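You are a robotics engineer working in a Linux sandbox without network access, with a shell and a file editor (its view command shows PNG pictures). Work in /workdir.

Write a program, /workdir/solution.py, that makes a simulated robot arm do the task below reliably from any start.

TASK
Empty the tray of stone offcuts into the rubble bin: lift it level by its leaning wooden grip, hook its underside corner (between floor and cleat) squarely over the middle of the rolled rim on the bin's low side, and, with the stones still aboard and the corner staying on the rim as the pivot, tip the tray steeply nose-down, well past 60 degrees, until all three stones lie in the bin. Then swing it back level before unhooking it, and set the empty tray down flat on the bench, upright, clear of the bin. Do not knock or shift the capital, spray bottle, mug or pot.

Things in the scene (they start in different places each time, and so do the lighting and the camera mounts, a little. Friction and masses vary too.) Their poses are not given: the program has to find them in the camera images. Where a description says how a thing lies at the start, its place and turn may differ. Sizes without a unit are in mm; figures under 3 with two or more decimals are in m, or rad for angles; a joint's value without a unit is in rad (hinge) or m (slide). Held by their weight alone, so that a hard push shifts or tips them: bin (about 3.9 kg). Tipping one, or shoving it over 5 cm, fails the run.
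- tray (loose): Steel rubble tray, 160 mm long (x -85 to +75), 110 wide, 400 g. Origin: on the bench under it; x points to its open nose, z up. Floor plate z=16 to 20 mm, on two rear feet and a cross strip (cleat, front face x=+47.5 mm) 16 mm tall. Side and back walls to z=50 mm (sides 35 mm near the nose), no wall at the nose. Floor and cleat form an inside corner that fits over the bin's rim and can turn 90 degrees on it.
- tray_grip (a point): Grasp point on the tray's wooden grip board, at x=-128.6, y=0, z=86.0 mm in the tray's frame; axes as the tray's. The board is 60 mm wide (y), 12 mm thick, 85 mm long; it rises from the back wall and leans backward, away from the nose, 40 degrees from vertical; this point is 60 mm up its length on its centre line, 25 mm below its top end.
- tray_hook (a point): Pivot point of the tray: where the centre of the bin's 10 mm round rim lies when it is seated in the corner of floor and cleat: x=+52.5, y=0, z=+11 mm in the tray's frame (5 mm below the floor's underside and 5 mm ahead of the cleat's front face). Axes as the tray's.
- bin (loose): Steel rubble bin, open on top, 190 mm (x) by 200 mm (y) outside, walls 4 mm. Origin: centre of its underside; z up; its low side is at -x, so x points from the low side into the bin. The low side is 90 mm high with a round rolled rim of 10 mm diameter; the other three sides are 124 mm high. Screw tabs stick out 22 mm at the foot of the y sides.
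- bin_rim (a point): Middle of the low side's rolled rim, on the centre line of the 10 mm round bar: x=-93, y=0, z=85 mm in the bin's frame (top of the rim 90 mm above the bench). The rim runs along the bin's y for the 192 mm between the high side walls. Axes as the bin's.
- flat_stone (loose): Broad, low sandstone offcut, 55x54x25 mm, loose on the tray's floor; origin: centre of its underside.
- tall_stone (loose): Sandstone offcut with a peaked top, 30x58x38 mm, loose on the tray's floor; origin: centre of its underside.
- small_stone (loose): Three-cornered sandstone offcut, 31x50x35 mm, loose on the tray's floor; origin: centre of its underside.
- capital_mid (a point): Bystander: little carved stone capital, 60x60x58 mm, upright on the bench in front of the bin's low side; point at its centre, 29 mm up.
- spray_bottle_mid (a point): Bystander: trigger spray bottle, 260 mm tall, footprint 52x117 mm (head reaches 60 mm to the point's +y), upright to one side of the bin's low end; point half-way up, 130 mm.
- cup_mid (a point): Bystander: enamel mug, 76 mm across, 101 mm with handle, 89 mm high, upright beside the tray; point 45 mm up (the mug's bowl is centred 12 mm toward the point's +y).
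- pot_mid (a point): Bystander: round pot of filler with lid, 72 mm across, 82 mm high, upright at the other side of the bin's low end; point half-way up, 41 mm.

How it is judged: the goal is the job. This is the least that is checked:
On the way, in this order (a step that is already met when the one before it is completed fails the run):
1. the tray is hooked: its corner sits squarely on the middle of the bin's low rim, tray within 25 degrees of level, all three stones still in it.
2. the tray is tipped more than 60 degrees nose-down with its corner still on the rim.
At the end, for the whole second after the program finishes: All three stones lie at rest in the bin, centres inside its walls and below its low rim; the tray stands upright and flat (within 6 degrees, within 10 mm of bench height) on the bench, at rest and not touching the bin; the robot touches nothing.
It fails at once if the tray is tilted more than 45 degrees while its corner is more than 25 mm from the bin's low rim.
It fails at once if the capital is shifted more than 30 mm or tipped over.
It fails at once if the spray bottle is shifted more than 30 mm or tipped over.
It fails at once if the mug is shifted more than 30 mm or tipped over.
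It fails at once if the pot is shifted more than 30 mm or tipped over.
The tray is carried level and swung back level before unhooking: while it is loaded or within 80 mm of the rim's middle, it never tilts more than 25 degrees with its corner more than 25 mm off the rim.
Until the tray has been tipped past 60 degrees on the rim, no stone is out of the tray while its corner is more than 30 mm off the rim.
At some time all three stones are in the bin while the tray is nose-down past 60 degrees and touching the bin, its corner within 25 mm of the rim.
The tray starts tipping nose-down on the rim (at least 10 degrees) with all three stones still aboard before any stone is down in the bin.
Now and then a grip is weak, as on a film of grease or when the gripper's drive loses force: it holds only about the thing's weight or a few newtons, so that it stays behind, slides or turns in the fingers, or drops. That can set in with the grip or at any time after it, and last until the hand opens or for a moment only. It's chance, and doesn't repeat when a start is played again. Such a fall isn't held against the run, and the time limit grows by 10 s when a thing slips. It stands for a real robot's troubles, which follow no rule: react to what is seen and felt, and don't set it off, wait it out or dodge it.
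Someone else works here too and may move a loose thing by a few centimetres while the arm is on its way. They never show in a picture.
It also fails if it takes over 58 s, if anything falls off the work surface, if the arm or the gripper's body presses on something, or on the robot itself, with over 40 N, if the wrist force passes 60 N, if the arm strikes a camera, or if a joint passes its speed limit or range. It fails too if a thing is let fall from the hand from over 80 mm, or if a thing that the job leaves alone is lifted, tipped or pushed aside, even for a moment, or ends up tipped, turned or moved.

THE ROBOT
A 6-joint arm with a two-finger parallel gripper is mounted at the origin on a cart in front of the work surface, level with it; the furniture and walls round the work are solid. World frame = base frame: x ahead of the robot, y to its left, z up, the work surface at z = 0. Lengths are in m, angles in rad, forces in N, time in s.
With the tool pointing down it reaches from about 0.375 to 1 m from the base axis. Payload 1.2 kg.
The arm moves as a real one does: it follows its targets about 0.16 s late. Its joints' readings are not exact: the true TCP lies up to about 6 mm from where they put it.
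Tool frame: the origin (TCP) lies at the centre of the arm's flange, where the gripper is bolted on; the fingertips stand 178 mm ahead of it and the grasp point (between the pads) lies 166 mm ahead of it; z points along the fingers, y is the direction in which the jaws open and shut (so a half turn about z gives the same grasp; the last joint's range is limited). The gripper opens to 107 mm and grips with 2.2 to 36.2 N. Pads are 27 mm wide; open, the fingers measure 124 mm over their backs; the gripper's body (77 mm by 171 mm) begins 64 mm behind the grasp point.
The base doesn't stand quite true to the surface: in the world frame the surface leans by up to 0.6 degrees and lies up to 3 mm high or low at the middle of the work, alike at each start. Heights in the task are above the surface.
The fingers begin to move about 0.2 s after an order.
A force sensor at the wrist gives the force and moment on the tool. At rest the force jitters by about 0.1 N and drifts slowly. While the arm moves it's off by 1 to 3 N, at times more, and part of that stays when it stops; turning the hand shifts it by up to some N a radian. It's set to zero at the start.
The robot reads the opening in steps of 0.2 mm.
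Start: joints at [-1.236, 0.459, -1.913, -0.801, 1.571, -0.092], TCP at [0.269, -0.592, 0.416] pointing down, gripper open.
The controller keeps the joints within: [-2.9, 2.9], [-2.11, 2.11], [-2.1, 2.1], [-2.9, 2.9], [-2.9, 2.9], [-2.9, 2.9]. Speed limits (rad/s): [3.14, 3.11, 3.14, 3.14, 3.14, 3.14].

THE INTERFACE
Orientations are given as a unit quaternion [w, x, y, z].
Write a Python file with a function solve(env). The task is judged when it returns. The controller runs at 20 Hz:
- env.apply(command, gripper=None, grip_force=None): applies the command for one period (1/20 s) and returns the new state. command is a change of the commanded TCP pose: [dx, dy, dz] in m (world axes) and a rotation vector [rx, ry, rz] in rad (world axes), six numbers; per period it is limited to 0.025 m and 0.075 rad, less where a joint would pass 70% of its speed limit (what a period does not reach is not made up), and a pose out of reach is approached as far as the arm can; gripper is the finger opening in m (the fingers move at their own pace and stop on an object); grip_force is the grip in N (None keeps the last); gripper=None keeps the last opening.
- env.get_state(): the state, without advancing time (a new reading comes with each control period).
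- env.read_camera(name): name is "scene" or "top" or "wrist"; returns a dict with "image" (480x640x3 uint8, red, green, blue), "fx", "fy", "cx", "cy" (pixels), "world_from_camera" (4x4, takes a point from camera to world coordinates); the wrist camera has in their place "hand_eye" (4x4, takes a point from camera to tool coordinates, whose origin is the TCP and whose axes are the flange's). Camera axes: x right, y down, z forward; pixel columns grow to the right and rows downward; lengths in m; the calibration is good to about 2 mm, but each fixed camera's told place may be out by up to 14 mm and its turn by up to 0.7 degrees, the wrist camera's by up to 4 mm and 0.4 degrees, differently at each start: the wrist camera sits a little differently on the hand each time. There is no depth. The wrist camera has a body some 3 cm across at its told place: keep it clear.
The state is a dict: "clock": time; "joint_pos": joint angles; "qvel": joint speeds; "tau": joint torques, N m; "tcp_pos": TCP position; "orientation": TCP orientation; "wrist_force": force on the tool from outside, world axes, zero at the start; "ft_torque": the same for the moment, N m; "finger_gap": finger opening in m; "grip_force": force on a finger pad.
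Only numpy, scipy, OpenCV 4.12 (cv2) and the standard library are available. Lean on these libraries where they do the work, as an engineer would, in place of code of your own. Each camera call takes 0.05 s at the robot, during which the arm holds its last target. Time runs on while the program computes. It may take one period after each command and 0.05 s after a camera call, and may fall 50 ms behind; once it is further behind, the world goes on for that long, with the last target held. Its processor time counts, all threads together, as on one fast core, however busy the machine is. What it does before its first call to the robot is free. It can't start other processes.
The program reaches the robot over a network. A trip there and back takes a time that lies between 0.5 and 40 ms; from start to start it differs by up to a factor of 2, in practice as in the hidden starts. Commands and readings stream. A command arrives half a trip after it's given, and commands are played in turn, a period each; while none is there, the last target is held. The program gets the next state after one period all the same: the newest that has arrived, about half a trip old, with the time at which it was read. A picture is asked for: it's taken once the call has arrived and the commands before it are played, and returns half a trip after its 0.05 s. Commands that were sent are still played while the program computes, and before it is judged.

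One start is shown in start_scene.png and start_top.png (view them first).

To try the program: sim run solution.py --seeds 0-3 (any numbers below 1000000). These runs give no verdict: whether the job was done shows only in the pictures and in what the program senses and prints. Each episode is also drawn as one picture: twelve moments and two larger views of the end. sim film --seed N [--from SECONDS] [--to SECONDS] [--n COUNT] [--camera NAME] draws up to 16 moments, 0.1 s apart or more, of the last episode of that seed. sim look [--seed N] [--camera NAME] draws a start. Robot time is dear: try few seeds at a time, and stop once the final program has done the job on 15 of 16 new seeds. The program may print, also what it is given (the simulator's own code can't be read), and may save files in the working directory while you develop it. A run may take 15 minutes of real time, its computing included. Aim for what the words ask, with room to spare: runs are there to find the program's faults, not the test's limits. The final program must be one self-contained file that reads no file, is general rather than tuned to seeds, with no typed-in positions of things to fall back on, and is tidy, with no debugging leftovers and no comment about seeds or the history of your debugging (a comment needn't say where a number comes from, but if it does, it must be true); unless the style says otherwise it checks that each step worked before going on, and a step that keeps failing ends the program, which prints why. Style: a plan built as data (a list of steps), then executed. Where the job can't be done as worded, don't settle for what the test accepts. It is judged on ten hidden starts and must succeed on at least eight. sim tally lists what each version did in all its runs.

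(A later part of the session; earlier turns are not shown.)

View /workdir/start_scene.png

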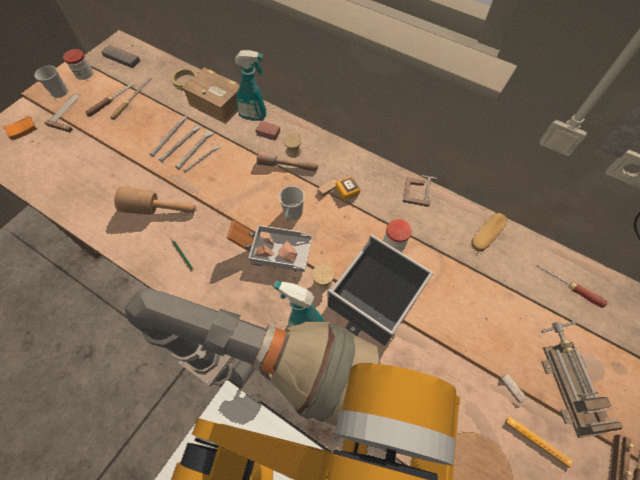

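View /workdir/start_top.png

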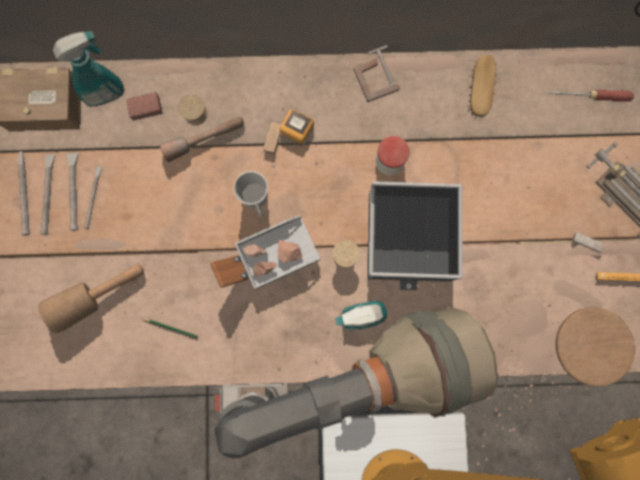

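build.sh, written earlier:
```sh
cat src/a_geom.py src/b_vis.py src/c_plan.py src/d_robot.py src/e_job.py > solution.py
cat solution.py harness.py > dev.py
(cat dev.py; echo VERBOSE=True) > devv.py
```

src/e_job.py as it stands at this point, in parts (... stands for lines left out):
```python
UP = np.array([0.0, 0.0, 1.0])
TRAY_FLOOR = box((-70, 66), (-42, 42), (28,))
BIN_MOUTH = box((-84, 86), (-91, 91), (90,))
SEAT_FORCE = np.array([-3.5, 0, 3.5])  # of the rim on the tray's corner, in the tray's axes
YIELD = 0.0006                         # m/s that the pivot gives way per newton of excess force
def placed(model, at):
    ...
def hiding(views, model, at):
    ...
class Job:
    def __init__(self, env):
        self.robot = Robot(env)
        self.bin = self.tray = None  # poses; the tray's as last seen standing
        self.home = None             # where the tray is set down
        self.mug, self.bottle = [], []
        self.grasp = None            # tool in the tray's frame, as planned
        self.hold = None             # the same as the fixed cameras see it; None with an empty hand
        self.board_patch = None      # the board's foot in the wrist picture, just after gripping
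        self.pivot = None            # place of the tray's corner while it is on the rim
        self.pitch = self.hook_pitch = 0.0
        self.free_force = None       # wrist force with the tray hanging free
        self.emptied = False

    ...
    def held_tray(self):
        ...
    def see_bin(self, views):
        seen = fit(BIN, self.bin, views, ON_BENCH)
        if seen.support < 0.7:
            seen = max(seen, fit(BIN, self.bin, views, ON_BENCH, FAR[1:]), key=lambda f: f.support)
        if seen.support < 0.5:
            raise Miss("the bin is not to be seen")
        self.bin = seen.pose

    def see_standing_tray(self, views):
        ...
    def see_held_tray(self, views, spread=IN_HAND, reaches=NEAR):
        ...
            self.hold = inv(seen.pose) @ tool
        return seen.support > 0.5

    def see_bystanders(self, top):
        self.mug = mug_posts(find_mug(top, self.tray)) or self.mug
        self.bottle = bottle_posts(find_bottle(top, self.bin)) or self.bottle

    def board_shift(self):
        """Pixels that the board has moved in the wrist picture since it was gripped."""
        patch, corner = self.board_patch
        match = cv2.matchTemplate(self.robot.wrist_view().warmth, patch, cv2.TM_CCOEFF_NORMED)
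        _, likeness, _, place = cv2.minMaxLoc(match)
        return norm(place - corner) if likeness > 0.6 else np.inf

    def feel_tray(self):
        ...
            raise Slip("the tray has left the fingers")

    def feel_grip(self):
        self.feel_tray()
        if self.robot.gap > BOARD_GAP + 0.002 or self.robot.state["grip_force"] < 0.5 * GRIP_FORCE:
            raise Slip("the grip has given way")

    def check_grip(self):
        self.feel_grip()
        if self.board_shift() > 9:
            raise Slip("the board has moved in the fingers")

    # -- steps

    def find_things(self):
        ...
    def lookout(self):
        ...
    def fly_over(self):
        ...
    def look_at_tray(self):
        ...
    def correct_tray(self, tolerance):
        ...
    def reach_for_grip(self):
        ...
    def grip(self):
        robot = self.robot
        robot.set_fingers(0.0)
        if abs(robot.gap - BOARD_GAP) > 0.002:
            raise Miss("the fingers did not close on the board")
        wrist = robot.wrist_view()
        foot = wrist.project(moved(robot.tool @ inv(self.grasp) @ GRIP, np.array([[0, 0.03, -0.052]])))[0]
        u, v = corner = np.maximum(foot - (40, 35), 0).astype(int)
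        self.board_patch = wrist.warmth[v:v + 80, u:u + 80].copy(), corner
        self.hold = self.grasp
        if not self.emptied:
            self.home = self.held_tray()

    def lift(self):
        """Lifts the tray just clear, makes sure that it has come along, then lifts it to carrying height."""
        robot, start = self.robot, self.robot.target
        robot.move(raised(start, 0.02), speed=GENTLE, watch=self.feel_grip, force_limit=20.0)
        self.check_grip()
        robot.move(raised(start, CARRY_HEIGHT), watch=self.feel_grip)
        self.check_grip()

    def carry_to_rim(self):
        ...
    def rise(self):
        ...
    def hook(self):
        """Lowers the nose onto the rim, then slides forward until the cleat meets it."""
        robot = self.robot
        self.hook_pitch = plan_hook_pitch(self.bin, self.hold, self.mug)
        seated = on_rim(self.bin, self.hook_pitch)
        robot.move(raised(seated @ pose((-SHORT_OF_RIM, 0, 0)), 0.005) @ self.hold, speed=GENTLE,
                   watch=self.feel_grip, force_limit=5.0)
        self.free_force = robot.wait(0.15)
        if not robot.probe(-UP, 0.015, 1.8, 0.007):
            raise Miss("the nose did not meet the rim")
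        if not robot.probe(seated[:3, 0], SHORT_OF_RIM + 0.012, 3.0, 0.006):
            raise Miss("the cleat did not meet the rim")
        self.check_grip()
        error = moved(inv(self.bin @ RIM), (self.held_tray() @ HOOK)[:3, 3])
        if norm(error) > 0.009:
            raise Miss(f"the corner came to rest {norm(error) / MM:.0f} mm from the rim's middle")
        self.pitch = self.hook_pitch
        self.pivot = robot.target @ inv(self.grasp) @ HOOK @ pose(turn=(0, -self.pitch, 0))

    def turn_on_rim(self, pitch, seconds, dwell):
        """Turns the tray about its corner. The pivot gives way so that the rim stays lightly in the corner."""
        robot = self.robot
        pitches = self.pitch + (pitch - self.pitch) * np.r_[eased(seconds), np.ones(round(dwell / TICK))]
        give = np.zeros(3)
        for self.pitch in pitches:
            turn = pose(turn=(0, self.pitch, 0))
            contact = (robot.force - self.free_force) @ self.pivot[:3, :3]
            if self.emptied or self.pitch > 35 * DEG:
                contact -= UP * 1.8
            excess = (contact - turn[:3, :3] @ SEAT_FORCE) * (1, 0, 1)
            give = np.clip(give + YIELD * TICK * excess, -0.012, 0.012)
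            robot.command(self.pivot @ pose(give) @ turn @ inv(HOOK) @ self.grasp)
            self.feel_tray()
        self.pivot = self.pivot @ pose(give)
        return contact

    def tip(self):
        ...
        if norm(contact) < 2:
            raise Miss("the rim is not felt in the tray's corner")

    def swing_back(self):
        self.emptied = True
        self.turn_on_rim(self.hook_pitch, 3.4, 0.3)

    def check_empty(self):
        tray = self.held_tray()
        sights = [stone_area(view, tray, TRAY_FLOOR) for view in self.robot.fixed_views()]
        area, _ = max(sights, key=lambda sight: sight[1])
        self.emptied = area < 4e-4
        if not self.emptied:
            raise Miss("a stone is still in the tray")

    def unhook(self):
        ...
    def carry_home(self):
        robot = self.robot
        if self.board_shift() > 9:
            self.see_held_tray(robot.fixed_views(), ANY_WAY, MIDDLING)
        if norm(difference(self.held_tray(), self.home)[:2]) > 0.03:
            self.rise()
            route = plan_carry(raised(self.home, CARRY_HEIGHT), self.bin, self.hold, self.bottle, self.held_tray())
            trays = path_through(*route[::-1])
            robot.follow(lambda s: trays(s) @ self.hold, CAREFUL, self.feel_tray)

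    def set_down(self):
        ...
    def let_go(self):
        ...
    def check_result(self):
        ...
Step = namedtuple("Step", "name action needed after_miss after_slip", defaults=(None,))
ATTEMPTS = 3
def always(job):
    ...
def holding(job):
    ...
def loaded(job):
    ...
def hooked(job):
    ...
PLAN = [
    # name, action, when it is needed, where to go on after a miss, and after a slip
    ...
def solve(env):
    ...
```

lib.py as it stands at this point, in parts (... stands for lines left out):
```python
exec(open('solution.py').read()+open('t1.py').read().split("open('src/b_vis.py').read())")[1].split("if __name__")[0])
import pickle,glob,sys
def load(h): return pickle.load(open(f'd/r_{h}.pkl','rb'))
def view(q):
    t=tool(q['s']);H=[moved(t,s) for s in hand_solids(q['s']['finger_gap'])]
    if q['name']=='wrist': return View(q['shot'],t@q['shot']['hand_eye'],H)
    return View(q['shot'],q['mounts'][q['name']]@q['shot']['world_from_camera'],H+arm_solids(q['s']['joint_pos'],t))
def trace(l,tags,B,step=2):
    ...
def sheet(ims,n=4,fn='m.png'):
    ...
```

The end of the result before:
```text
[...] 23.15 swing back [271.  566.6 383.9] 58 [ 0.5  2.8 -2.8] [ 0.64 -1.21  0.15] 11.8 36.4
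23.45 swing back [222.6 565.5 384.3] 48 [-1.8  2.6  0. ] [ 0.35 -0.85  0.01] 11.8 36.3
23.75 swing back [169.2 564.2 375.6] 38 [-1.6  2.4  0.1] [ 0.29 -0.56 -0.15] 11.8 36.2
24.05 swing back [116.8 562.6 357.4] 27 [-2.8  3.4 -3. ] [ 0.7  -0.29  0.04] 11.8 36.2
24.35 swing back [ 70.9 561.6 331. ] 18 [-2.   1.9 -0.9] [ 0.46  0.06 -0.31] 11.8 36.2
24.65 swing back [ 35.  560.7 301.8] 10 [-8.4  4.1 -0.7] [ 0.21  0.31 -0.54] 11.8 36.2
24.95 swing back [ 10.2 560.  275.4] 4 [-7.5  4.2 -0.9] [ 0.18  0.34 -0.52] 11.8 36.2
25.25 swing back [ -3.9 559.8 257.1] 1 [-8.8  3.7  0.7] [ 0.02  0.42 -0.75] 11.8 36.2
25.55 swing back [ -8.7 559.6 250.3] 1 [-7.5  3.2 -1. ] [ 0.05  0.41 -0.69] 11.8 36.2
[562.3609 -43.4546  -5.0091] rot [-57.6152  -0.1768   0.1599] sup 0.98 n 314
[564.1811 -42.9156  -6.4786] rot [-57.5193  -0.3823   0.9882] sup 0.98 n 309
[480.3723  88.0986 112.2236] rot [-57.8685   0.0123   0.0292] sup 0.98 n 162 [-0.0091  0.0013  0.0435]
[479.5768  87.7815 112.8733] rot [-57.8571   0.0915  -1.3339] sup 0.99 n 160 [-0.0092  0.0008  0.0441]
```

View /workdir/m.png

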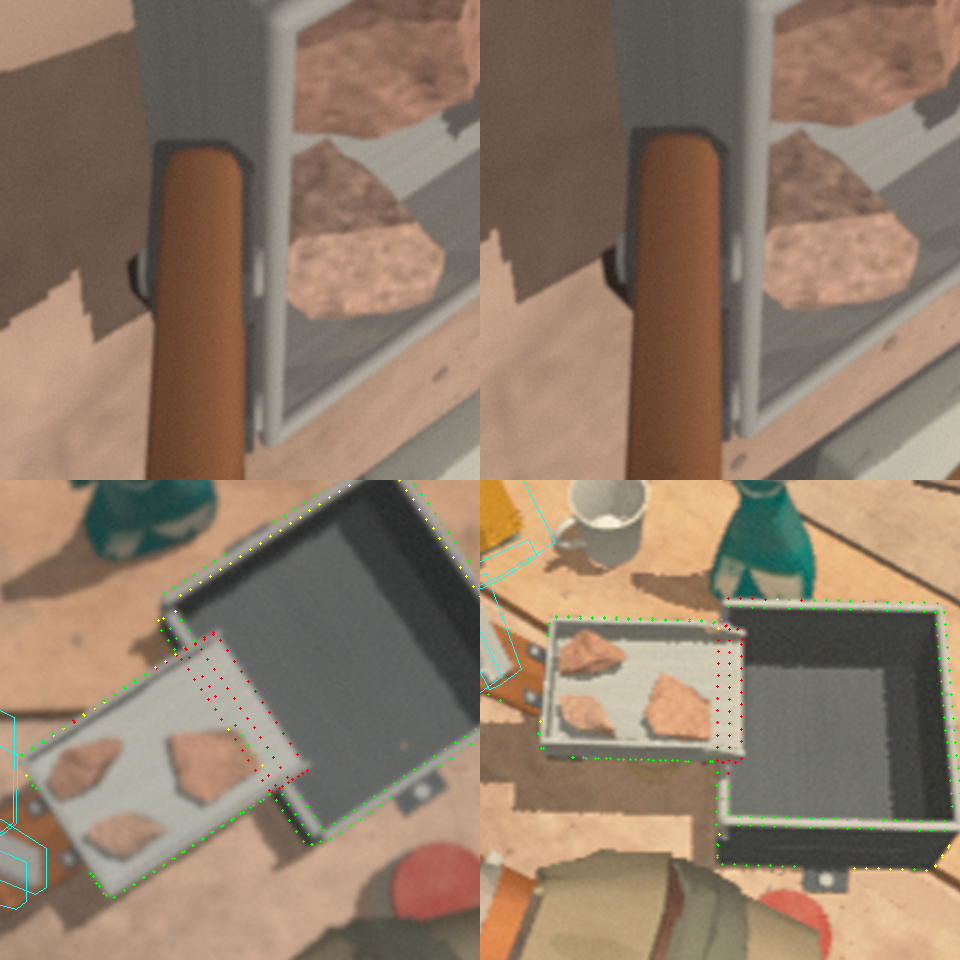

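```bash
cd /workdir; python3 - <<'E'
s=open('src/e_job.py').read()
def rep(a,b):
    global s
    assert a in s,a
    s=s.replace(a,b)
rep('''        robot.move(raised(seated @ pose((-SHORT_OF_RIM, 0, 0)), 0.005) @ self.hold, speed=GENTLE,
                   watch=self.feel_grip, force_limit=5.0)
        self.free_force = robot.wait(0.15)
        if not robot.probe(-UP, 0.015, 1.8, 0.007):''','''        robot.move(raised(seated @ pose((-SHORT_OF_RIM, 0, 0)), 0.011) @ self.hold, speed=GENTLE,
                   watch=self.feel_grip, force_limit=5.0)
        self.free_force = robot.wait(0.15)
        if not robot.probe(-UP, 0.022, 1.6, 0.01):''')
rep("SHORT_OF_RIM + 0.012, 3.0, 0.006","SHORT_OF_RIM + 0.012, 2.5, 0.006")
rep("if norm(error) > 0.009:","if norm(error) > 0.011:")
rep('''    def board_shift(self):''','''    def note_board(self):
        wrist = self.robot.wrist_view()
        foot = wrist.project(moved(self.robot.tool @ inv(self.grasp) @ GRIP, np.array([[0, 0.03, -0.052]])))[0]
        u, v = corner = np.maximum(foot - (40, 35), 0).astype(int)
        self.board_patch = wrist.warmth[v:v + 80, u:u + 80].copy(), corner

    def board_shift(self):''')
rep('''        wrist = robot.wrist_view()
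        foot = wrist.project(moved(robot.tool @ inv(self.grasp) @ GRIP, np.array([[0, 0.03, -0.052]])))[0]
        u, v = corner = np.maximum(foot - (40, 35), 0).astype(int)
        self.board_patch = wrist.warmth[v:v + 80, u:u + 80].copy(), corner
''','''        self.note_board()
''')
rep('''    def check_grip(self):
        self.feel_grip()
        if self.board_shift() > 9:''','''    def check_grip(self, allowed=STEADY):
        self.feel_grip()
        if self.board_shift() > allowed:''')
s=s.replace("board_shift() > 9","board_shift() > STEADY")
rep('''force_limit=20.0)
        self.check_grip()
''','''force_limit=20.0)
        self.check_grip(BEDDING_IN)
        self.note_board()
''')
rep("YIELD = ","STONES_WEIGHT = 1.8                    # N, roughly\nSTEADY, BEDDING_IN = 8, 15             # pixels the board may move in the hand; more as it takes the load\nYIELD = ")
a=s.index("    def turn_on_rim");b=s.index("    def check_empty")
s=s[:a]+'''    def pivot_at(self, pitch):
        """One period with the corner on the rim. The pivot gives way so that the rim stays lightly
        pressed into the corner. Returns the force felt along that line."""
        robot, turn = self.robot, pose(turn=(0, pitch, 0))
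        poured = 1.0 if self.emptied else np.interp(pitch, (25 * DEG, 45 * DEG), (0, 1))
        contact = (robot.force - self.free_force - poured * STONES_WEIGHT * UP) @ self.pivot[:3, :3]
        wanted = turn[:3, :3] @ SEAT_FORCE
        self.give = np.clip(self.give + YIELD * TICK * (contact - wanted) * (1, 0, 1), -0.015, 0.015)
        self.pitch = pitch
        robot.command(self.pivot @ pose(self.give) @ turn @ inv(HOOK) @ self.grasp)
        self.feel_tray()
        return contact @ wanted / norm(wanted)

    def turn_on_rim(self, pitch, speed):
        for between in self.pitch + (pitch - self.pitch) * eased(abs(pitch - self.pitch) / speed + TICK):
            self.pivot_at(between)

    def tip(self):
        """Tips the tray fully and holds it there, resting on the rim, while the stones settle."""
        self.turn_on_rim(FULL_TIP, 18 * DEG)
        self.emptied = True
        pressed = 0
        for _ in range(round(3.0 / TICK)):
            pressed += self.pivot_at(FULL_TIP) > 0.7 * norm(SEAT_FORCE)
            if pressed * TICK >= 0.9:
                return
        raise Miss("the rim is not felt in the tray's corner")

    def swing_back(self):
        self.turn_on_rim(self.hook_pitch, 22 * DEG)
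        for _ in range(6):
            self.pivot_at(self.hook_pitch)

'''+s[b:]
rep("        self.pitch = self.hook_pitch\n        self.pivot =","        self.pitch, self.give = self.hook_pitch, np.zeros(3)\n        self.pivot =")
rep("        self.pitch = self.hook_pitch = 0.0\n","        self.give = np.zeros(3)      # how far the pivot has given way since\n        self.pitch = self.hook_pitch = 0.0\n")
rep("seen = fit(BIN, self.bin, views, ON_BENCH)\n","seen = fit(BIN, self.bin, views, SLID)\n")
rep("fit(BIN, self.bin, views, ON_BENCH, FAR[1:])","fit(BIN, self.bin, views, SLID, FAR[1:])")
open('src/e_job.py','w').write(s)
s=open('src/b_vis.py').read()
rep("IN_HAND =","SLID = np.array([0.03, 0.03, 0.0002, 0.05 * DEG, 0.05 * DEG, 10 * DEG])\nIN_HAND =")
open('src/b_vis.py','w').write(s)
E
sh build.sh; time sim run dev.py --seeds 3,5,13,14,15,22 | grep -v -e drawn -e printed
```

```text
seed 3: ran (36.03 s, 0.23 s of it while the program computed)
  peaks (forces smoothed over 0.04 s; joint_speed as a share of its limit): {'wrist_N': 8.23, 'joint_speed': 0.25}
      0.0 find things bin [ 516.7 -244.1] -72 tray [549.1 215.4] mug 1 bot 1  
      13.7 carry to rim hold [ 0.4 -1.9  2.2] [-0.   0.  -0.9]  shift 0
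      17.8 hook hp 1 err [-3.1  0.5  0.8] Fmin [-5.5 -0.5 -0.7] Fmax [1.  1.9 5.9] end [-5.3  1.7  5.5]  shift 2
      23.1 tip hp 1 err [-1.9  0.4  0.4] Fmin [-5.1 -1.5  1.8] Fmax [ 5.6  2.4 14. ] end [4.4 0.6 4.3]  
      26.9 check empty   stone 0.0/1.00 stone 0.0/1.00
    the tray is empty and stands on the bench; 45 cm2 of stone show in the bin
      34.6 check result bin moved [0.1 0.1] 0.1 tray off home [-0.  -1.7  0.4]  stone 45.4/1.00
      log c0622a q3min -2.02
seed 5: ran (35.48 s, 0.23 s of it while the program computed)
  peaks (forces smoothed over 0.04 s; joint_speed as a share of its limit): {'wrist_N': 7.41, 'joint_speed': 0.49}
      0.0 find things bin [538.9  13.5] -85 tray [451.5 318.2] mug 1 bot 1  
      12.9 carry to rim hold [ 2.1 -4.7  0.4] [-0.   0.  -1.3]  shift 0
      17.8 hook hp 1 err [ 0.3  0.8 -1.4] Fmin [-4.4 -1.  -0.4] Fmax [0.9 0.4 5.8] end [-4.4 -0.3  5.4]  shift 1
      23.1 tip hp 1 err [-1.5  0.2 -4.5] Fmin [-5.6 -1.9  1.5] Fmax [ 3.   3.2 10. ] end [ 2.6 -0.2  4.7]  
      27.0 check empty   stone 0.0/1.00 stone 0.0/1.00
    the tray is empty and stands on the bench; 32 cm2 of stone show in the bin
      34.0 check result bin moved [ 0.2 -0.1] -0.1 tray off home [ 1.2 -1.4  0.1]  stone 32.2/1.00
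      log 735294 q3min -1.93
seed 13: ran (35.35 s, 0.23 s of it while the program computed)
  peaks (forces smoothed over 0.04 s; joint_speed as a share of its limit): {'wrist_N': 7.42, 'joint_speed': 0.52}
      0.0 find things bin [710.9  -8.5] -85 tray [479.9 304.1] mug 1 bot 1  
      13.2 carry to rim hold [ 4.5 -2.5  2.9] [-0.  0. -1.]  shift 0
      17.4 hook hp 1 err [-2.   0.7  0.8] Fmin [-4.2 -0.5 -1. ] Fmax [0.7 1.4 4. ] end [-4.   0.1  3.1]  shift 1
      22.8 tip hp 1 err [-1.5  0.1 -8.3] Fmin [-5.3 -2.5  1.3] Fmax [ 4.6  2.3 10.7] end [3.6 1.6 5.2]  
      26.6 check empty   stone 0.0/1.00 stone 0.0/1.00
    the tray is empty and stands on the bench; 42 cm2 of stone show in the bin
      33.9 check result bin moved [-0.1  0. ] 0.0 tray off home [-0.5 -0.8  0.4]  stone 41.5/1.00
      log 75d810 q3min -1.91
seed 14: ran (35.25 s, 0.23 s of it while the program computed)
  peaks (forces smoothed over 0.04 s; joint_speed as a share of its limit): {'wrist_N': 7.94, 'joint_speed': 0.26}
      0.0 find things bin [585.2 -89.7] -61 tray [515.8 273.3] mug 1 bot 1  
      13.1 carry to rim hold [2.5 1.2 2.4] [-0.   0.  -0.5]  shift 0
      17.5 hook hp 1 err [-1.   0.5  0.6] Fmin [-5.7 -1.  -1.7] Fmax [0.8 0.7 5.5] end [-5.4  0.4  5.5]  shift 1
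      22.8 tip hp 1 err [-3.5  0.5 -2.6] Fmin [-5.5 -2.2  2. ] Fmax [ 4.6  1.9 11.7] end [4.2 0.3 4.4]  
      26.6 check empty   stone 0.0/1.00 stone 0.0/1.00
    the tray is empty and stands on the bench; 45 cm2 of stone show in the bin
      33.8 check result bin moved [-0.  -0.1] -0.0 tray off home [-0.1  0.2  0.4]  stone 44.9/1.00
      log 8a2ee0 q3min -1.98
seed 15: ran (35.26 s, 0.24 s of it while the program computed)
  peaks (forces smoothed over 0.04 s; joint_speed as a share of its limit): {'wrist_N': 11.22, 'joint_speed': 0.35}
      0.0 find things bin [557.1  37.5] -94 tray [413.4 257.3] mug 1 bot 1  
      13.1 carry to rim hold [-1.9 -2.7  0. ] [-0.   0.  -0.6]  shift 0
      17.9 hook hp 10 err [-0.1  0.8  1.5] Fmin [-3.5 -0.9 -2.4] Fmax [0.6 0.9 5.1] end [-3.   0.2  5.1]  shift 1
      22.7 tip hp 10 err [ 2.5 -0.4  2.3] Fmin [-4.7 -1.9  2.1] Fmax [ 5.3  1.9 11.2] end [3.9 0.4 3.7]  
      26.2 check empty   stone 0.0/1.00 stone 0.0/1.00
    the tray is empty and stands on the bench; 39 cm2 of stone show in the bin
      33.8 check result bin moved [-0.1 -0.1] -0.0 tray off home [-1.1 -0.6  0.6]  stone 38.8/1.00
      log def3bb q3min -1.91
seed 22: ran (35.22 s, 0.23 s of it while the program computed)
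  peaks (forces smoothed over 0.04 s; joint_speed as a share of its limit): {'wrist_N': 8.29, 'joint_speed': 0.34}
      0.0 find things bin [543.9 -72.1] -95 tray [434.8 207.7] mug 1 bot 1  
      12.7 carry to rim hold [ 2.5 -2.   0.7] [-0.   0.  -1.1]  shift 0
      17.3 hook hp 1 err [-0.7  0.8  0.1] Fmin [-4.3 -0.9 -1.1] Fmax [0.6 0.7 4. ] end [-4.1 -0.2  3.8]  shift 1
      22.6 tip hp 1 err [-3.8  0.4 -4.2] Fmin [-5.2 -2.5  0.6] Fmax [ 4.   2.1 12.2] end [3.6 1.2 4.9]  
      26.5 check empty   stone 0.0/1.00 stone 0.0/1.00
    the tray is empty and stands on the bench; 47 cm2 of stone show in the bin
      33.8 check result bin moved [0. 0.] 0.0 tray off home [-0.5 -0.4  0.5]  stone 47.2/1.00
      log 685102 q3min -1.91
6 run

real	1m55.160s
user	0m0.030s
sys	0m0.004s
```

```bash
cd /workdir; cat > t7.py <<'E'
exec(open('lib.py').read())
ims=[]
for h in sys.argv[1:]:
    l,p=load(h)
    T=[q for q in p if q['name']=='top'];S=[q for q in p if q['name']=='scene']
    ce=[q for q in S if q['tag']=='check empty'] or S[-2:]
    ims+=[q['shot']['image'][70:370,160:560,::-1] for q in (T[0],ce[0],S[-1],T[-1])]
sheet(ims)
E
python3 t7.py c0622a 735294 75d810 8a2ee0 def3bb 685102; sim film --seed 3 --from 16 --to 27 --n 12
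```

View /workdir/m.png

```text
picture: /workdir/pics/part_0_3.png
```

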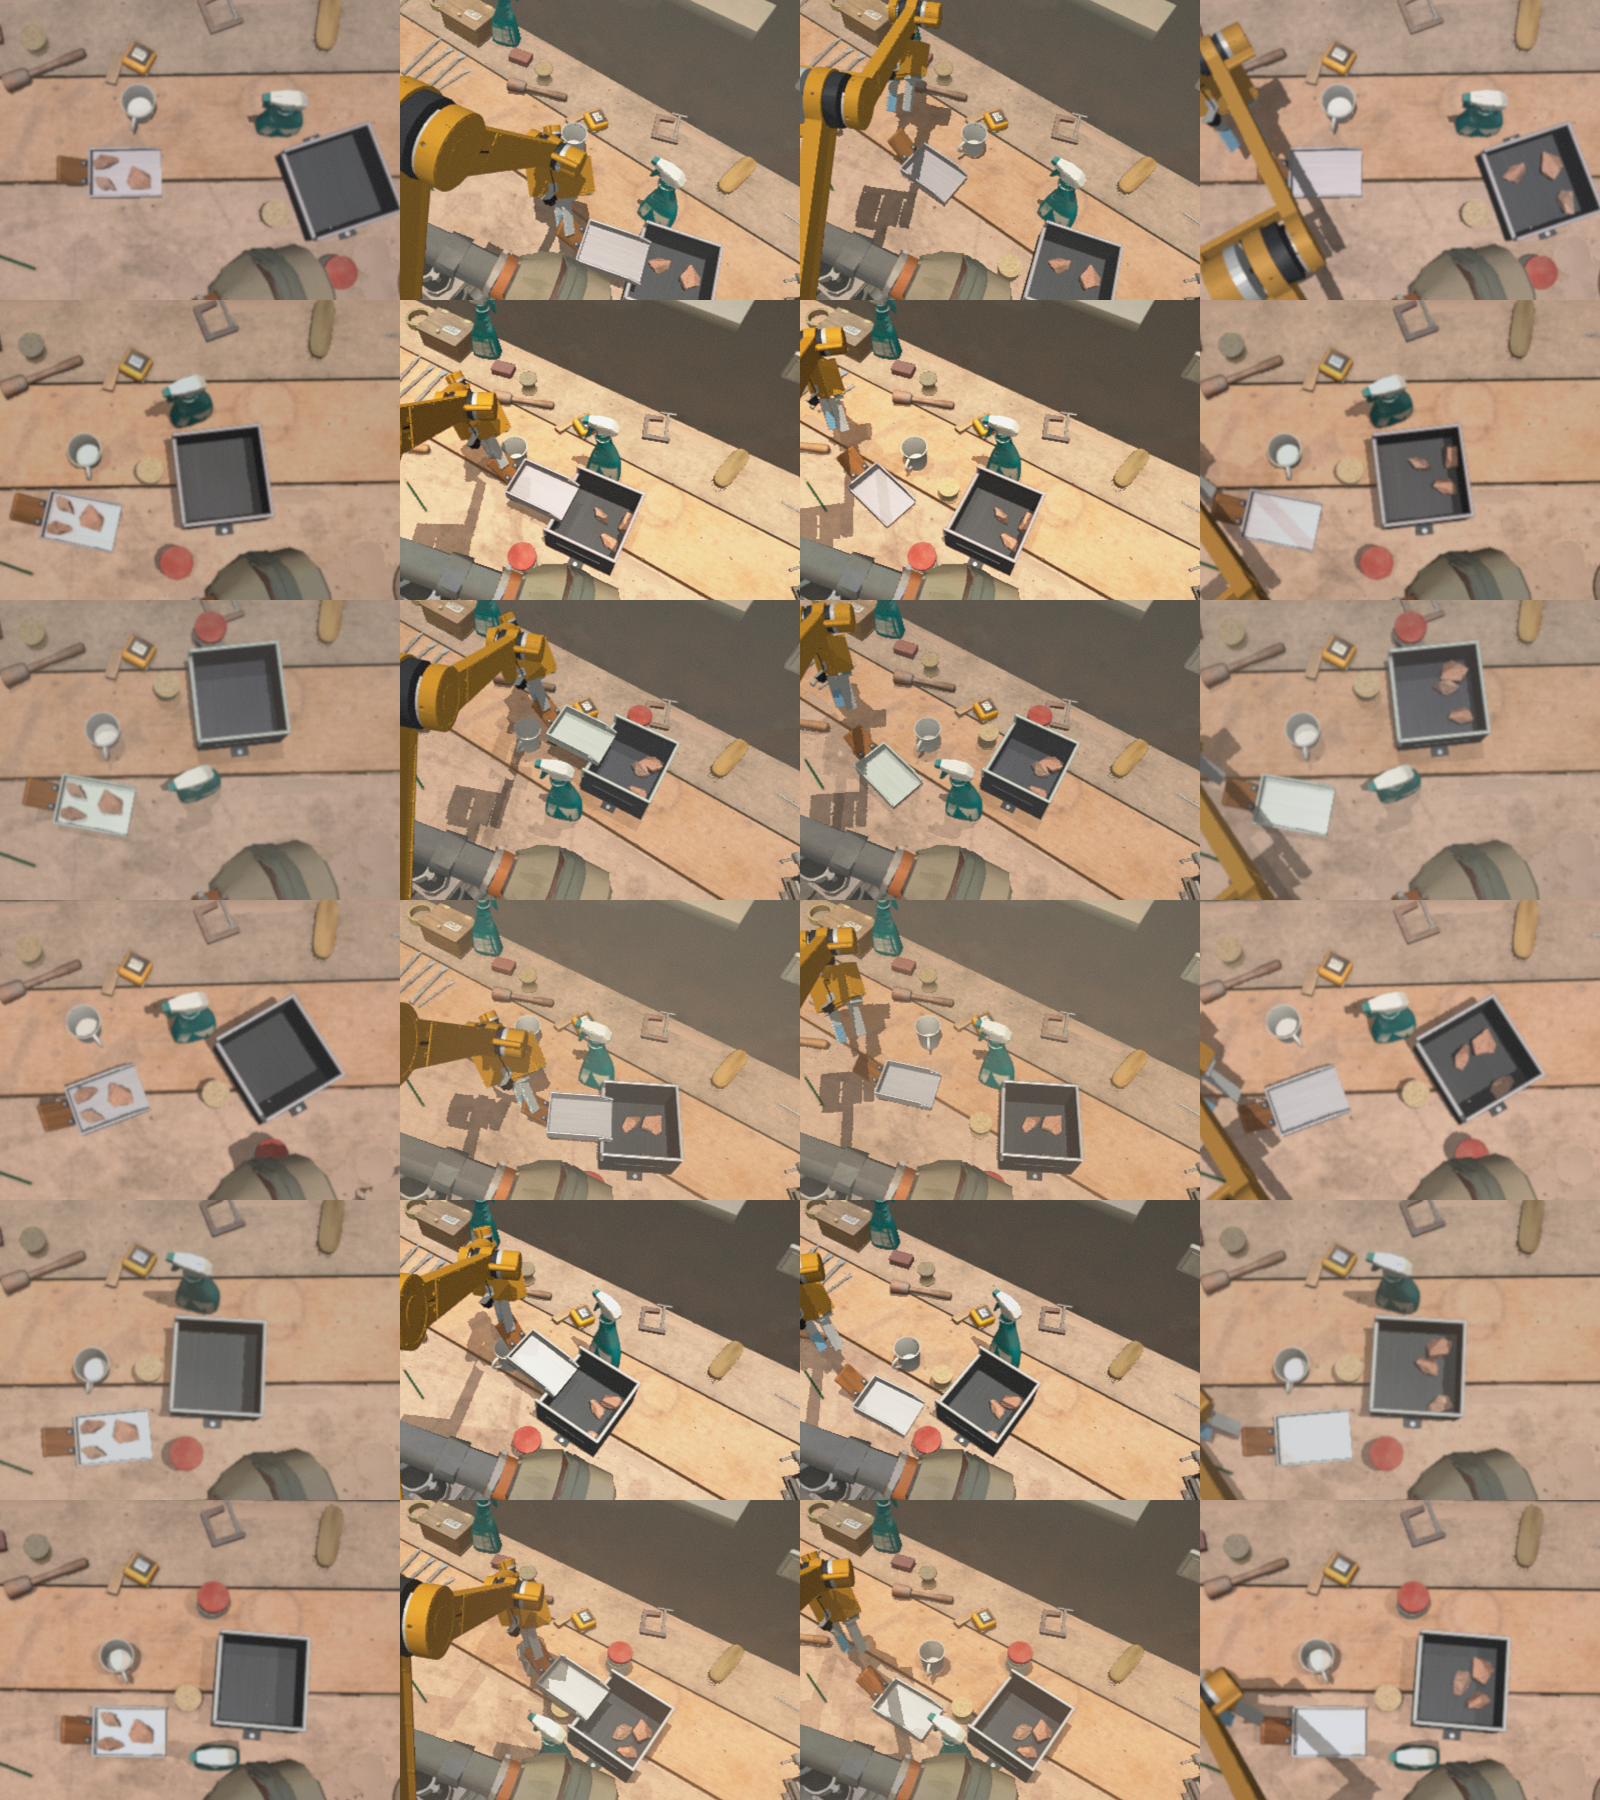

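```bash
cd /workdir; cat > fault.sh <<'E'
# usage: fault.sh seed tag delay duration force
cat devv.py > f_$1.py
cat >> f_$1.py <<X
VERBOSE=${V:-False}
_F=dict(t0=None,done=False,on=False)
def FAULT(s,k):
    if _F['done'] or not s.log: return k
    t=s.log[-1]['clock']
    if _F['t0'] is None and s.tag=='$2': _F['t0']=t+$3
    if _F['t0'] is None or t<_F['t0']: return k
    if not _F['on']: print('  FAULT on',round(t,2)); _F['on']=True
    if t>_F['t0']+$4 or (k.get('gripper') or 0)>0.015:
        _F['done']=True; return dict(k,grip_force=36.2)
    return dict(k,grip_force=$5)
X
sim run f_$1.py --seeds $1 | grep -v printed
E
sh fault.sh 7 grip 0 99 4 > o1 & sh fault.sh 8 "carry to rim" 0.9 99 4 > o2 & sh fault.sh 9 "carry to rim" 0.9 0.3 4 > o3 & sh fault.sh 10 tip 1.5 99 4 > o4; wait; cat o1 o2 o3 o4
```

```text
seed 7: ran (43.52 s, 0.25 s of it while the program computed)
  peaks (forces smoothed over 0.04 s; joint_speed as a share of its limit): {'wrist_N': 9.84, 'joint_speed': 0.36}
      0.0 find things bin [612.9 -72.3] -86 tray [472.2 231.3] mug 1 bot 1  
      FAULT on 7.97
    9.3 s, lift: the grip has given way
      13.1 check result bin moved [ 0.1 -0. ] -0.1 tray off home [-1.1 -3.6  0.1]  
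    13.1 s, check result: the tray has yet to be emptied
      21.5 carry to rim hold [ 0.8 -3.7  2.4] [ 0.   0.  -0.8]  shift 0
      25.7 hook hp 1 err [-1.1  0.8  2.1] Fmin [-4.1 -0.8 -2.1] Fmax [0.6 0.5 4.8] end [-3.8 -0.1  4.4]  shift 1
      31.0 tip hp 1 err [ 0.8  0.2 -0.4] Fmin [-5.7 -1.8  1.8] Fmax [ 5.2  1.5 11.7] end [4.2 0.1 3.9]  
      34.9 check empty   stone 0.0/1.00 stone 0.0/1.00
    the tray is empty and stands on the bench; 38 cm2 of stone show in the bin
      42.1 check result bin moved [0.1 0. ] -0.1 tray off home [ 1.  -0.7  0.1]  stone 38.3/1.00
      log c5d958 q3min -1.92
seed 7 drawn, picture: /workdir/pics/film_30_7.png
1 run
seed 8: ran (48.72 s, 0.48 s of it while the program computed)
  peaks (forces smoothed over 0.04 s; joint_speed as a share of its limit): {'wrist_N': 10.63, 'joint_speed': 0.35}
      0.0 find things bin [662.9 -77.6] -64 tray [540.1 238.2] mug 1 bot 1  
      FAULT on 11.61
      12.2 carry to rim hold [ 0.6 -4.  -0.1] [ 0.   0.  -0.7]  
    12.2 s, carry to rim: the grip has given way
    13.3 s, set down: the tray did not meet the bench
    14.3 s, set down: the tray did not meet the bench
      19.4 check result bin moved [ 0. -0.] 0.1 tray off home [  7.5 -46.1  -0.1]  
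    19.4 s, check result: the tray has yet to be emptied
      27.2 carry to rim hold [-0.2 -3.5  2.1] [ 0.   0.  -0.9]  shift 0
      31.5 hook hp 1 err [-1.9  0.8 -0.1] Fmin [-4.8 -1.  -0.8] Fmax [0.5 1.1 4.5] end [-4.8  0.3  4.2]  shift 1
      36.9 tip hp 1 err [ 2.5  1.3 -0.8] Fmin [-5.1 -1.6  1.2] Fmax [ 3.8  1.8 10.4] end [3.5 0.7 6.7]  
      40.7 check empty   stone 0.0/1.00 stone 0.0/1.00
    the tray is empty and stands on the bench; 0 cm2 of stone show in the bin
      47.2 check result bin moved [ 0. -0.] 0.0 tray off home [ 1.3 -2.3  0.6]  stone 0.0/1.00
      log f5101b q3min -1.94
seed 8 drawn, picture: /workdir/pics/film_29_8.png
1 run
seed 9: ran (49.58 s, 0.25 s of it while the program computed)
  peaks (forces smoothed over 0.04 s; joint_speed as a share of its limit): {'wrist_N': 39.72, 'joint_speed': 0.5}
      0.0 find things bin [ 600.2 -106.2] -65 tray [540.4 297.4] mug 1 bot 1  
      FAULT on 11.88
      12.5 carry to rim hold [ 2.5 -4.1  0.6] [-0.   0.  -0.9]  
    12.5 s, carry to rim: the grip has given way
    16.7 s, let go: the arm fell short of its target
      18.2 check result bin moved [-0.  -0.1] 0.0 tray off home [  1.6 -25.1   0.2]  
    18.2 s, check result: the tray has yet to be emptied
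      27.1 carry to rim hold [ 2.7 -3.5  3. ] [-0.   0.  -0.9]  shift 0
      31.5 hook hp 1 err [-1.2  0.5  1.7] Fmin [-5.5 -0.4 -1.3] Fmax [1. 1. 5.] end [-5.4  0.5  5. ]  shift 1
      37.1 tip hp 1 err [-2.2  0.2 -2.3] Fmin [-5.6 -2.   1.2] Fmax [ 4.1  1.9 13.5] end [3.5 1.1 5.6]  
      40.9 check empty   stone 0.0/1.00 stone 0.0/1.00
    the tray is empty and stands on the bench; 0 cm2 of stone show in the bin
      48.1 check result bin moved [ 0.  -0.1] 0.0 tray off home [3.  0.5 0.4]  stone 0.0/1.00
      log 5f3889 q3min -1.96
seed 9 drawn, picture: /workdir/pics/film_32_9.png
1 run
seed 10: ran (34.5 s, 0.47 s of it while the program computed)
  peaks (forces smoothed over 0.04 s; joint_speed as a share of its limit): {'wrist_N': 7.24, 'joint_speed': 0.34}
      0.0 find things bin [ 590.6 -113.6] -90 tray [505.6 227.9] mug 1 bot 1  
      13.1 carry to rim hold [ 1.1 -4.4  0.4] [ 0.   0.  -1.2]  shift 0
      17.6 hook hp 1 err [-0.3  0.8  1. ] Fmin [-4.1 -0.6 -1.1] Fmax [0.8 0.8 4.8] end [-4.1 -0.1  4.1]  shift 1
      FAULT on 19.07
      22.9 tip hp 1 err [-5.3  0.3 -0. ] Fmin [-5.8 -2.4  1.9] Fmax [ 1.1  1.9 12.8] end [ 0.6 -1.4  8. ]  
      26.7 check empty   stone 0.0/1.00 stone 0.0/1.00
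    30.8 s, carry home: the tray has left the fingers
    the tray is empty and stands on the bench; 46 cm2 of stone show in the bin
      32.9 check result bin moved [ 0.1 -0.1] -0.2 tray off home [16.6 51.   2.6]  stone 45.7/1.00
      log 80f729 q3min -1.94
seed 10 drawn, picture: /workdir/pics/film_31_10.png
1 run
```

```bash
cd /workdir; sim film --seed 8 --from 11.5 --to 14.5 --n 12; sim film --seed 10 --from 26 --to 32 --n 12; cat > t8.py <<'E'
exec(open('lib.py').read())
for h,a,b in(('f5101b',11.5,13),('5f3889',11.8,13.2),('80f729',26.5,31)):
    l,p=load(h);L=[s for s in l if a<s['clock']<b];trace(L,{s['tag'] for s in L},p[-1]['bin'],1 if b-a<2 else 4);print()
E
python3 t8.py; python3 t7.py f5101b 5f3889 80f729; ls -t pics | head -3
```

View /workdir/m.png

```text
picture: /workdir/pics/part_1_8.png
picture: /workdir/pics/part_2_10.png
11.51 carry to rim [-191.2  692.8  312.7] 0 [ 0.2  5.1 -5.2] [ 1.14  1.65 -0.14] 11.8 36.4
11.56 carry to rim [-190.7  685.   312.7] 0 [-0.8  5.6 -5.2] [ 1.11  1.72 -0.16] 11.8 36.4
11.61 carry to rim [-188.1  676.6  312.6] 0 [-1.5  4.9 -4.8] [ 1.05  1.75 -0.16] 11.8 36.4
11.66 carry to rim [-182.9  668.3  312.9] 0 [ 2.1  4.3 -3.3] [ 0.58  0.71 -0.04] 13.6 4.1
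11.71 carry to rim [-175.3  660.7  313.4] 0 [ 2.1  2.3 -4.3] [0.64 0.7  0.07] 18.7 3.9
11.76 carry to rim [-168.2  655.1  314.1] 0 [ 4.6  3.1 -5.8] [0.92 0.8  0.29] 26.0 4.9
11.81 carry to rim [-166.1  654.1  315.6] 0 [ 3.   2.4 -1.4] [ 0.49  0.64 -0.03] 28.3 2.8
11.86 carry to rim [-169.7  658.   318.1] 0 [ 2.2  2.2 -3.5] [ 0.51  0.69 -0.03] 26.4 3.2
11.91 carry to rim [-174.7  662.7  318.2] 0 [ 1.1  4.2 -2.7] [0.71 0.85 0.01] 24.6 3.2
11.96 carry to rim [-178.8  665.7  316.3] 0 [-1.6  5.8 -1.7] [ 0.58  0.79 -0.07] 24.1 3.2
12.01 carry to rim [-181.2  667.2  314.2] 0 [-1.5  4.7 -1.6] [ 0.54  0.75 -0.1 ] 23.5 3.4
12.06 carry to rim [-182.5  667.7  313. ] 0 [-0.3  5.  -2.3] [ 0.54  0.73 -0.1 ] 23.1 3.3
12.11 carry to rim [-182.9  667.8  312.5] 0 [-0.4  4.2 -2.5] [ 0.62  0.76 -0.04] 22.9 3.3
12.16 carry to rim [-182.9  667.9  312.6] 0 [-0.1  3.2 -2.7] [ 0.67  0.77 -0.01] 22.9 3.2
12.21 carry to rim [-182.9  667.9  312.7] 0 [ 0.3  3.9 -2.9] [ 0.66  0.78 -0.03] 22.9 3.3
12.62 set down [-183.1  668.6  313.8] 0 [ 0.1  4.3 -2.2] [ 0.6   0.71 -0.05] 17.0 3.7
12.67 set down [-183.   668.6  313.8] 0 [ 0.2  4.1 -2. ] [ 0.58  0.73 -0.04] 17.0 3.7
12.72 set down [-183.   668.8  313.7] 0 [-0.2  4.1 -1.2] [ 0.51  0.68 -0.08] 17.0 3.7
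12.77 set down [-182.9  669.8  312.8] 0 [-1.4  3.9  0.4] [ 0.41  0.63 -0.12] 17.0 3.6
12.82 set down [-182.8  672.   310.6] 0 [-2.4  4.1  3.3] [ 0.21  0.54 -0.25] 16.8 3.4
12.87 set down [-182.5  675.3  306.3] 0 [-0.4  5.3  2.2] [ 0.29  0.55 -0.22] 16.4 3.4
12.92 set down [-181.9  677.9  300.6] 0 [-0.9  7.1 -3.1] [ 0.64  0.66 -0.04] 15.7 3.4
12.97 set down [-181.4  677.7  297.4] 0 [ 1.7  4.9 -4.8] [0.73 0.66 0.04] 15.3 3.3

11.82 carry to rim [-225.7  640.3  296.9] 0 [-2.6 -1.2 -8.5] [ 1.21  1.72 -0.07] 12.0 36.3
11.88 carry to rim [-218.4  633.5  296.9] 0 [-1.7 -1.5 -6.3] [ 1.19  1.71 -0.08] 12.0 36.3
11.93 carry to rim [-209.8  627.   297. ] 0 [-0.1 -0.9 -4.9] [0.81 0.6  0.12] 13.4 4.0
11.97 carry to rim [-200.4  620.8  297.2] 0 [ 0.3 -1.1 -4.6] [0.87 0.65 0.16] 18.1 3.9
12.03 carry to rim [-191.8  615.8  297.6] 0 [ 4.2 -1.7 -6.9] [1.09 0.69 0.35] 25.6 4.3
12.07 carry to rim [-188.7  614.3  298.9] 0 [ 0.8 -2.4 -4.8] [0.67 0.54 0.1 ] 27.7 3.0
12.12 carry to rim [-191.9  616.9  300.7] 0 [-0.5  0.9 -5.6] [0.84 0.57 0.14] 24.4 3.2
12.18 carry to rim [-197.8  620.9  301.2] 0 [-1.7 -0.6 -4.8] [ 0.81  0.75 -0.08] 22.0 3.3
12.22 carry to rim [-203.4  624.2  299.8] 0 [-1.5  0.3 -6.7] [ 0.99  1.22 -0.13] 18.9 31.6
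12.28 carry to rim [-207.1  625.6  297.6] 0 [-1.6  0.4 -6.7] [ 1.07  1.14 -0.02] 18.1 31.5
12.32 carry to rim [-209.   626.1  296.1] 0 [-2.   0.2 -7.1] [1.12 1.13 0.02] 17.8 31.7
12.38 carry to rim [-209.7  626.4  295.6] 0 [-2.1  0.3 -6.4] [1.07 1.07 0.03] 17.8 31.5
12.43 carry to rim [-209.9  626.6  295.9] 0 [-1.5 -0.6 -5.8] [1.   1.02 0.02] 17.6 31.5
12.47 carry to rim [-210.   626.7  296.1] 0 [-2.  -0.5 -6.1] [ 0.98  1.06 -0.03] 17.6 31.6
12.72 carry home [-210.   626.8  297.3] 0 [-1.1 -0.1 -6.5] [ 1.01  1.04 -0.  ] 17.6 31.6
12.77 carry home [-210.1  627.   297.5] 0 [-0.8 -0.5 -6.9] [1.04 1.06 0.01] 17.6 31.5
12.82 carry home [-210.4  627.8  298.2] 0 [-0.6 -1.3 -7. ] [0.96 1.01 0.01] 17.6 31.4
12.87 carry home [-211.8  630.1  299.1] 0 [-0.7 -1.6 -6. ] [ 0.89  1.01 -0.05] 17.6 31.4
12.92 carry home [-214.9  634.5  299.9] 0 [-0.7 -2.  -5.3] [ 0.84  0.96 -0.07] 17.4 31.3
12.97 carry home [-219.4  640.8  300.2] 0 [-0.1 -1.8 -5.7] [ 0.81  0.91 -0.05] 17.0 31.2
13.02 carry home [-225.3  648.6  300.2] 0 [-0.8 -0.4 -5.7] [ 0.84  0.93 -0.06] 16.8 31.5
13.07 carry home [-231.8  657.4  299.9] 0 [-3.1 -1.  -5.5] [ 0.9   0.97 -0.03] 16.8 31.8
13.12 carry home [-238.5  666.2  299.3] 0 [-1.5 -1.5 -5.8] [ 1.    1.09 -0.02] 16.8 32.6
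13.17 carry home [-244.8  674.3  298.6] 0 [-0.9 -2.1 -5.4] [1.08 1.16 0.03] 16.8 33.0

26.52 swing back [-250.   638.   273.3] 1 [0.9 0.1 0.5] [ 0.12  0.37 -0.01] 12.4 4.0
26.72 swing back [-250.1  638.   272.9] 1 [0.9 0.2 0.3] [ 0.08  0.39 -0.04] 12.4 4.0
27.03 unhook [-250.5  638.   273.2] 1 [ 2.3  0.  -0.5] [0.3  0.44 0.12] 12.2 4.0
27.23 unhook [-255.4  638.1  288.2] 1 [-0.2  0.7 -2.8] [0.35 0.9  0.  ] 13.8 4.0
27.43 unhook [-258.4  638.2  309. ] 1 [ 0.6  0.4 -1.4] [0.33 0.89 0.02] 17.8 4.0
27.63 unhook [-258.7  638.   312.8] 1 [ 0.6 -1.7 -1.5] [ 0.19  0.94 -0.1 ] 23.3 3.9
28.02 carry home [-258.7  638.   313. ] 1 [ 1.8 -0.2 -2.2] [0.41 0.96 0.05] 23.5 4.0
28.22 carry home [-258.7  638.1  325.2] 1 [ 2.3 -0.4 -1.6] [0.37 0.97 0.01] 26.2 3.9
28.42 carry home [-258.7  638.3  342.9] 1 [ 0.8 -0.2 -2.5] [0.36 0.94 0.02] 29.8 3.7
28.62 carry home [-258.6  638.   344.3] 1 [ 1.1  0.  -2.7] [0.4  0.98 0.01] 30.2 3.7
28.82 carry home [-259.3  638.4  344.7] 1 [ 1.7  0.1 -2.6] [0.4  0.95 0.01] 30.4 3.7
29.02 carry home [-270.4  639.1  345.4] 1 [ 1.7  0.2 -3.9] [0.39 0.97 0.04] 30.4 3.7
29.22 carry home [-295.1  639.3  346.6] 1 [ 2.7 -0.9 -3. ] [0.39 0.97 0.03] 30.8 3.6
29.42 carry home [-330.8  636.1  348.1] 1 [ 1.4  1.6 -2.5] [0.4  0.99 0.03] 32.9 3.5
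29.62 carry home [-373.1  624.6  348.9] 1 [ 1.7  1.6 -3.3] [0.38 1.07 0.  ] 35.3 3.6
29.82 carry home [-413.8  599.2  347.6] 1 [-0.1  0.4  0.1] [0.31 1.04 0.02] 32.7 3.4
30.02 carry home [-440.5  559.8  343.5] 1 [ 1.  -0.8 -0.2] [0.16 1.1  0.01] 31.1 3.7
30.22 carry home [-449.8  517.2  339.8] 1 [ 1.7  1.6 -3.5] [0.05 1.04 0.02] 29.0 3.3
30.42 carry home [-448.6  481.6  336.7] 1 [ 0.4 -1.2 -1.7] [-0.06  0.64 -0.05] 2.1 0.2
30.62 carry home [-450.1  485.3  339.5] 1 [ 0.6  2.  -0.1] [0.05 0.5  0.06] 0.6 0.0
30.82 carry home [-449.4  489.7  337.3] 1 [1.3 0.4 1.3] [0.01 0.52 0.01] 0.6 0.0

part_2_10.png
part_1_8.png
film_29_8.png
```

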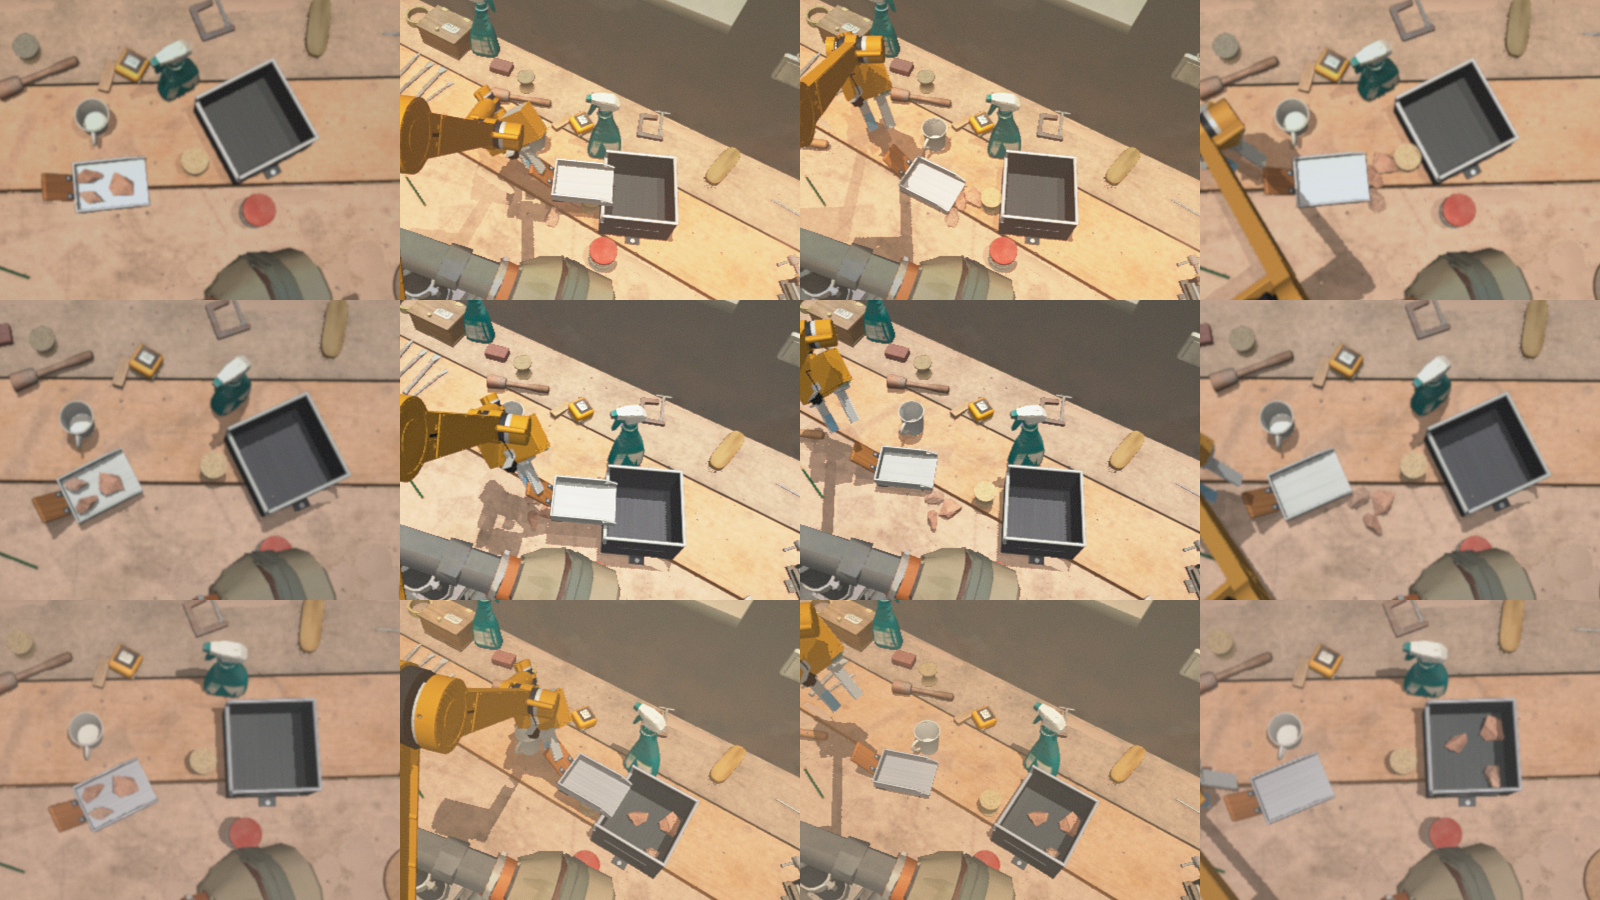

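```bash
cd /workdir; cat > t9.py <<'E'
exec(open('lib.py').read())
for x,y,a in [(.556,.285,-88),(.6,.3,-100),(.58,.38,-100),(.58,.38,-55),(.5,.42,-105),(.4,.15,-55),(.4,.15,-100),(.4,.3,-50)]:
    T=pose((x,y,0),(0,0,a*DEG))
    print(x,y,a,'look',[round(2.1-elbow_margin(T@grasp_at(s*DEG)@pose((0,0,-.2))),2) for s in(0,10,20,30)],'pre',[round(2.1-elbow_margin(raised(T@grasp_at(s*DEG)@pose((0,0,-.07)),.05)),2) for s in(20,40,55)],'lift',[round(2.1-elbow_margin(raised(T@grasp_at(s*DEG),.115)),2) for s in(20,40,55)])
for h in('eaf545','735294'):
    l,p=load(h);Q=np.array([s['qvel'] for s in l]);i,j=np.unravel_index(np.abs(Q).argmax(),Q.shape);print(l[i]['tag'],l[i]['clock'],j,Q[i],l[i]['joint_pos'])
E
python3 t9.py
```

```text
0.556 0.285 -88 look [np.float64(1.15), np.float64(0.9), np.float64(0.6), np.float64(0.0)] pre [np.float64(1.12), np.float64(0.78), np.float64(0.5)] lift [np.float64(1.29), np.float64(1.05), np.float64(0.88)]
0.6 0.3 -100 look [np.float64(0.66), np.float64(0.14), np.float64(0.0), np.float64(0.0)] pre [np.float64(0.73), np.float64(0.17), np.float64(0.0)] lift [np.float64(0.97), np.float64(0.71), np.float64(0.49)]
0.58 0.38 -100 look [np.float64(0.02), np.float64(0.0), np.float64(0.0), np.float64(0.0)] pre [np.float64(0.44), np.float64(0.0), np.float64(0.0)] lift [np.float64(0.78), np.float64(0.48), np.float64(0.12)]
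0.58 0.38 -55 look [np.float64(1.51), np.float64(1.25), np.float64(0.95), np.float64(0.57)] pre [np.float64(1.3), np.float64(0.87), np.float64(0.44)] lift [np.float64(1.43), np.float64(1.1), np.float64(0.84)]
0.5 0.42 -105 look [np.float64(0.0), np.float64(0.0), np.float64(0.0), np.float64(0.0)] pre [np.float64(0.62), np.float64(0.31), np.float64(0.0)] lift [np.float64(0.9), np.float64(0.74), np.float64(0.64)]
0.4 0.15 -55 look [np.float64(2.27), np.float64(2.1), np.float64(1.93), np.float64(1.76)] pre [np.float64(2.17), np.float64(1.91), np.float64(1.74)] lift [np.float64(2.26), np.float64(2.04), np.float64(1.89)]
0.4 0.15 -100 look [np.float64(1.65), np.float64(1.52), np.float64(1.39), np.float64(1.26)] pre [np.float64(1.72), np.float64(1.55), np.float64(1.44)] lift [np.float64(1.84), np.float64(1.7), np.float64(1.61)]
0.4 0.3 -50 look [np.float64(1.98), np.float64(1.79), np.float64(1.6), np.float64(1.41)] pre [np.float64(1.87), np.float64(1.6), np.float64(1.41)] lift [np.float64(1.97), np.float64(1.74), np.float64(1.59)]
reach for grip 6.3 2 [-0.0676 -0.5471 -1.7905 -1.2746 -0.0696 -0.0853] [ 0.6916  0.9984 -0.8493  0.4557  1.3086  0.9021]
reach for grip 6.2417 2 [-0.0284 -0.4121 -1.531  -1.1189 -0.0366 -0.0299] [ 0.7064  0.9634 -0.9115  0.4601  1.4771  1.0879]
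```

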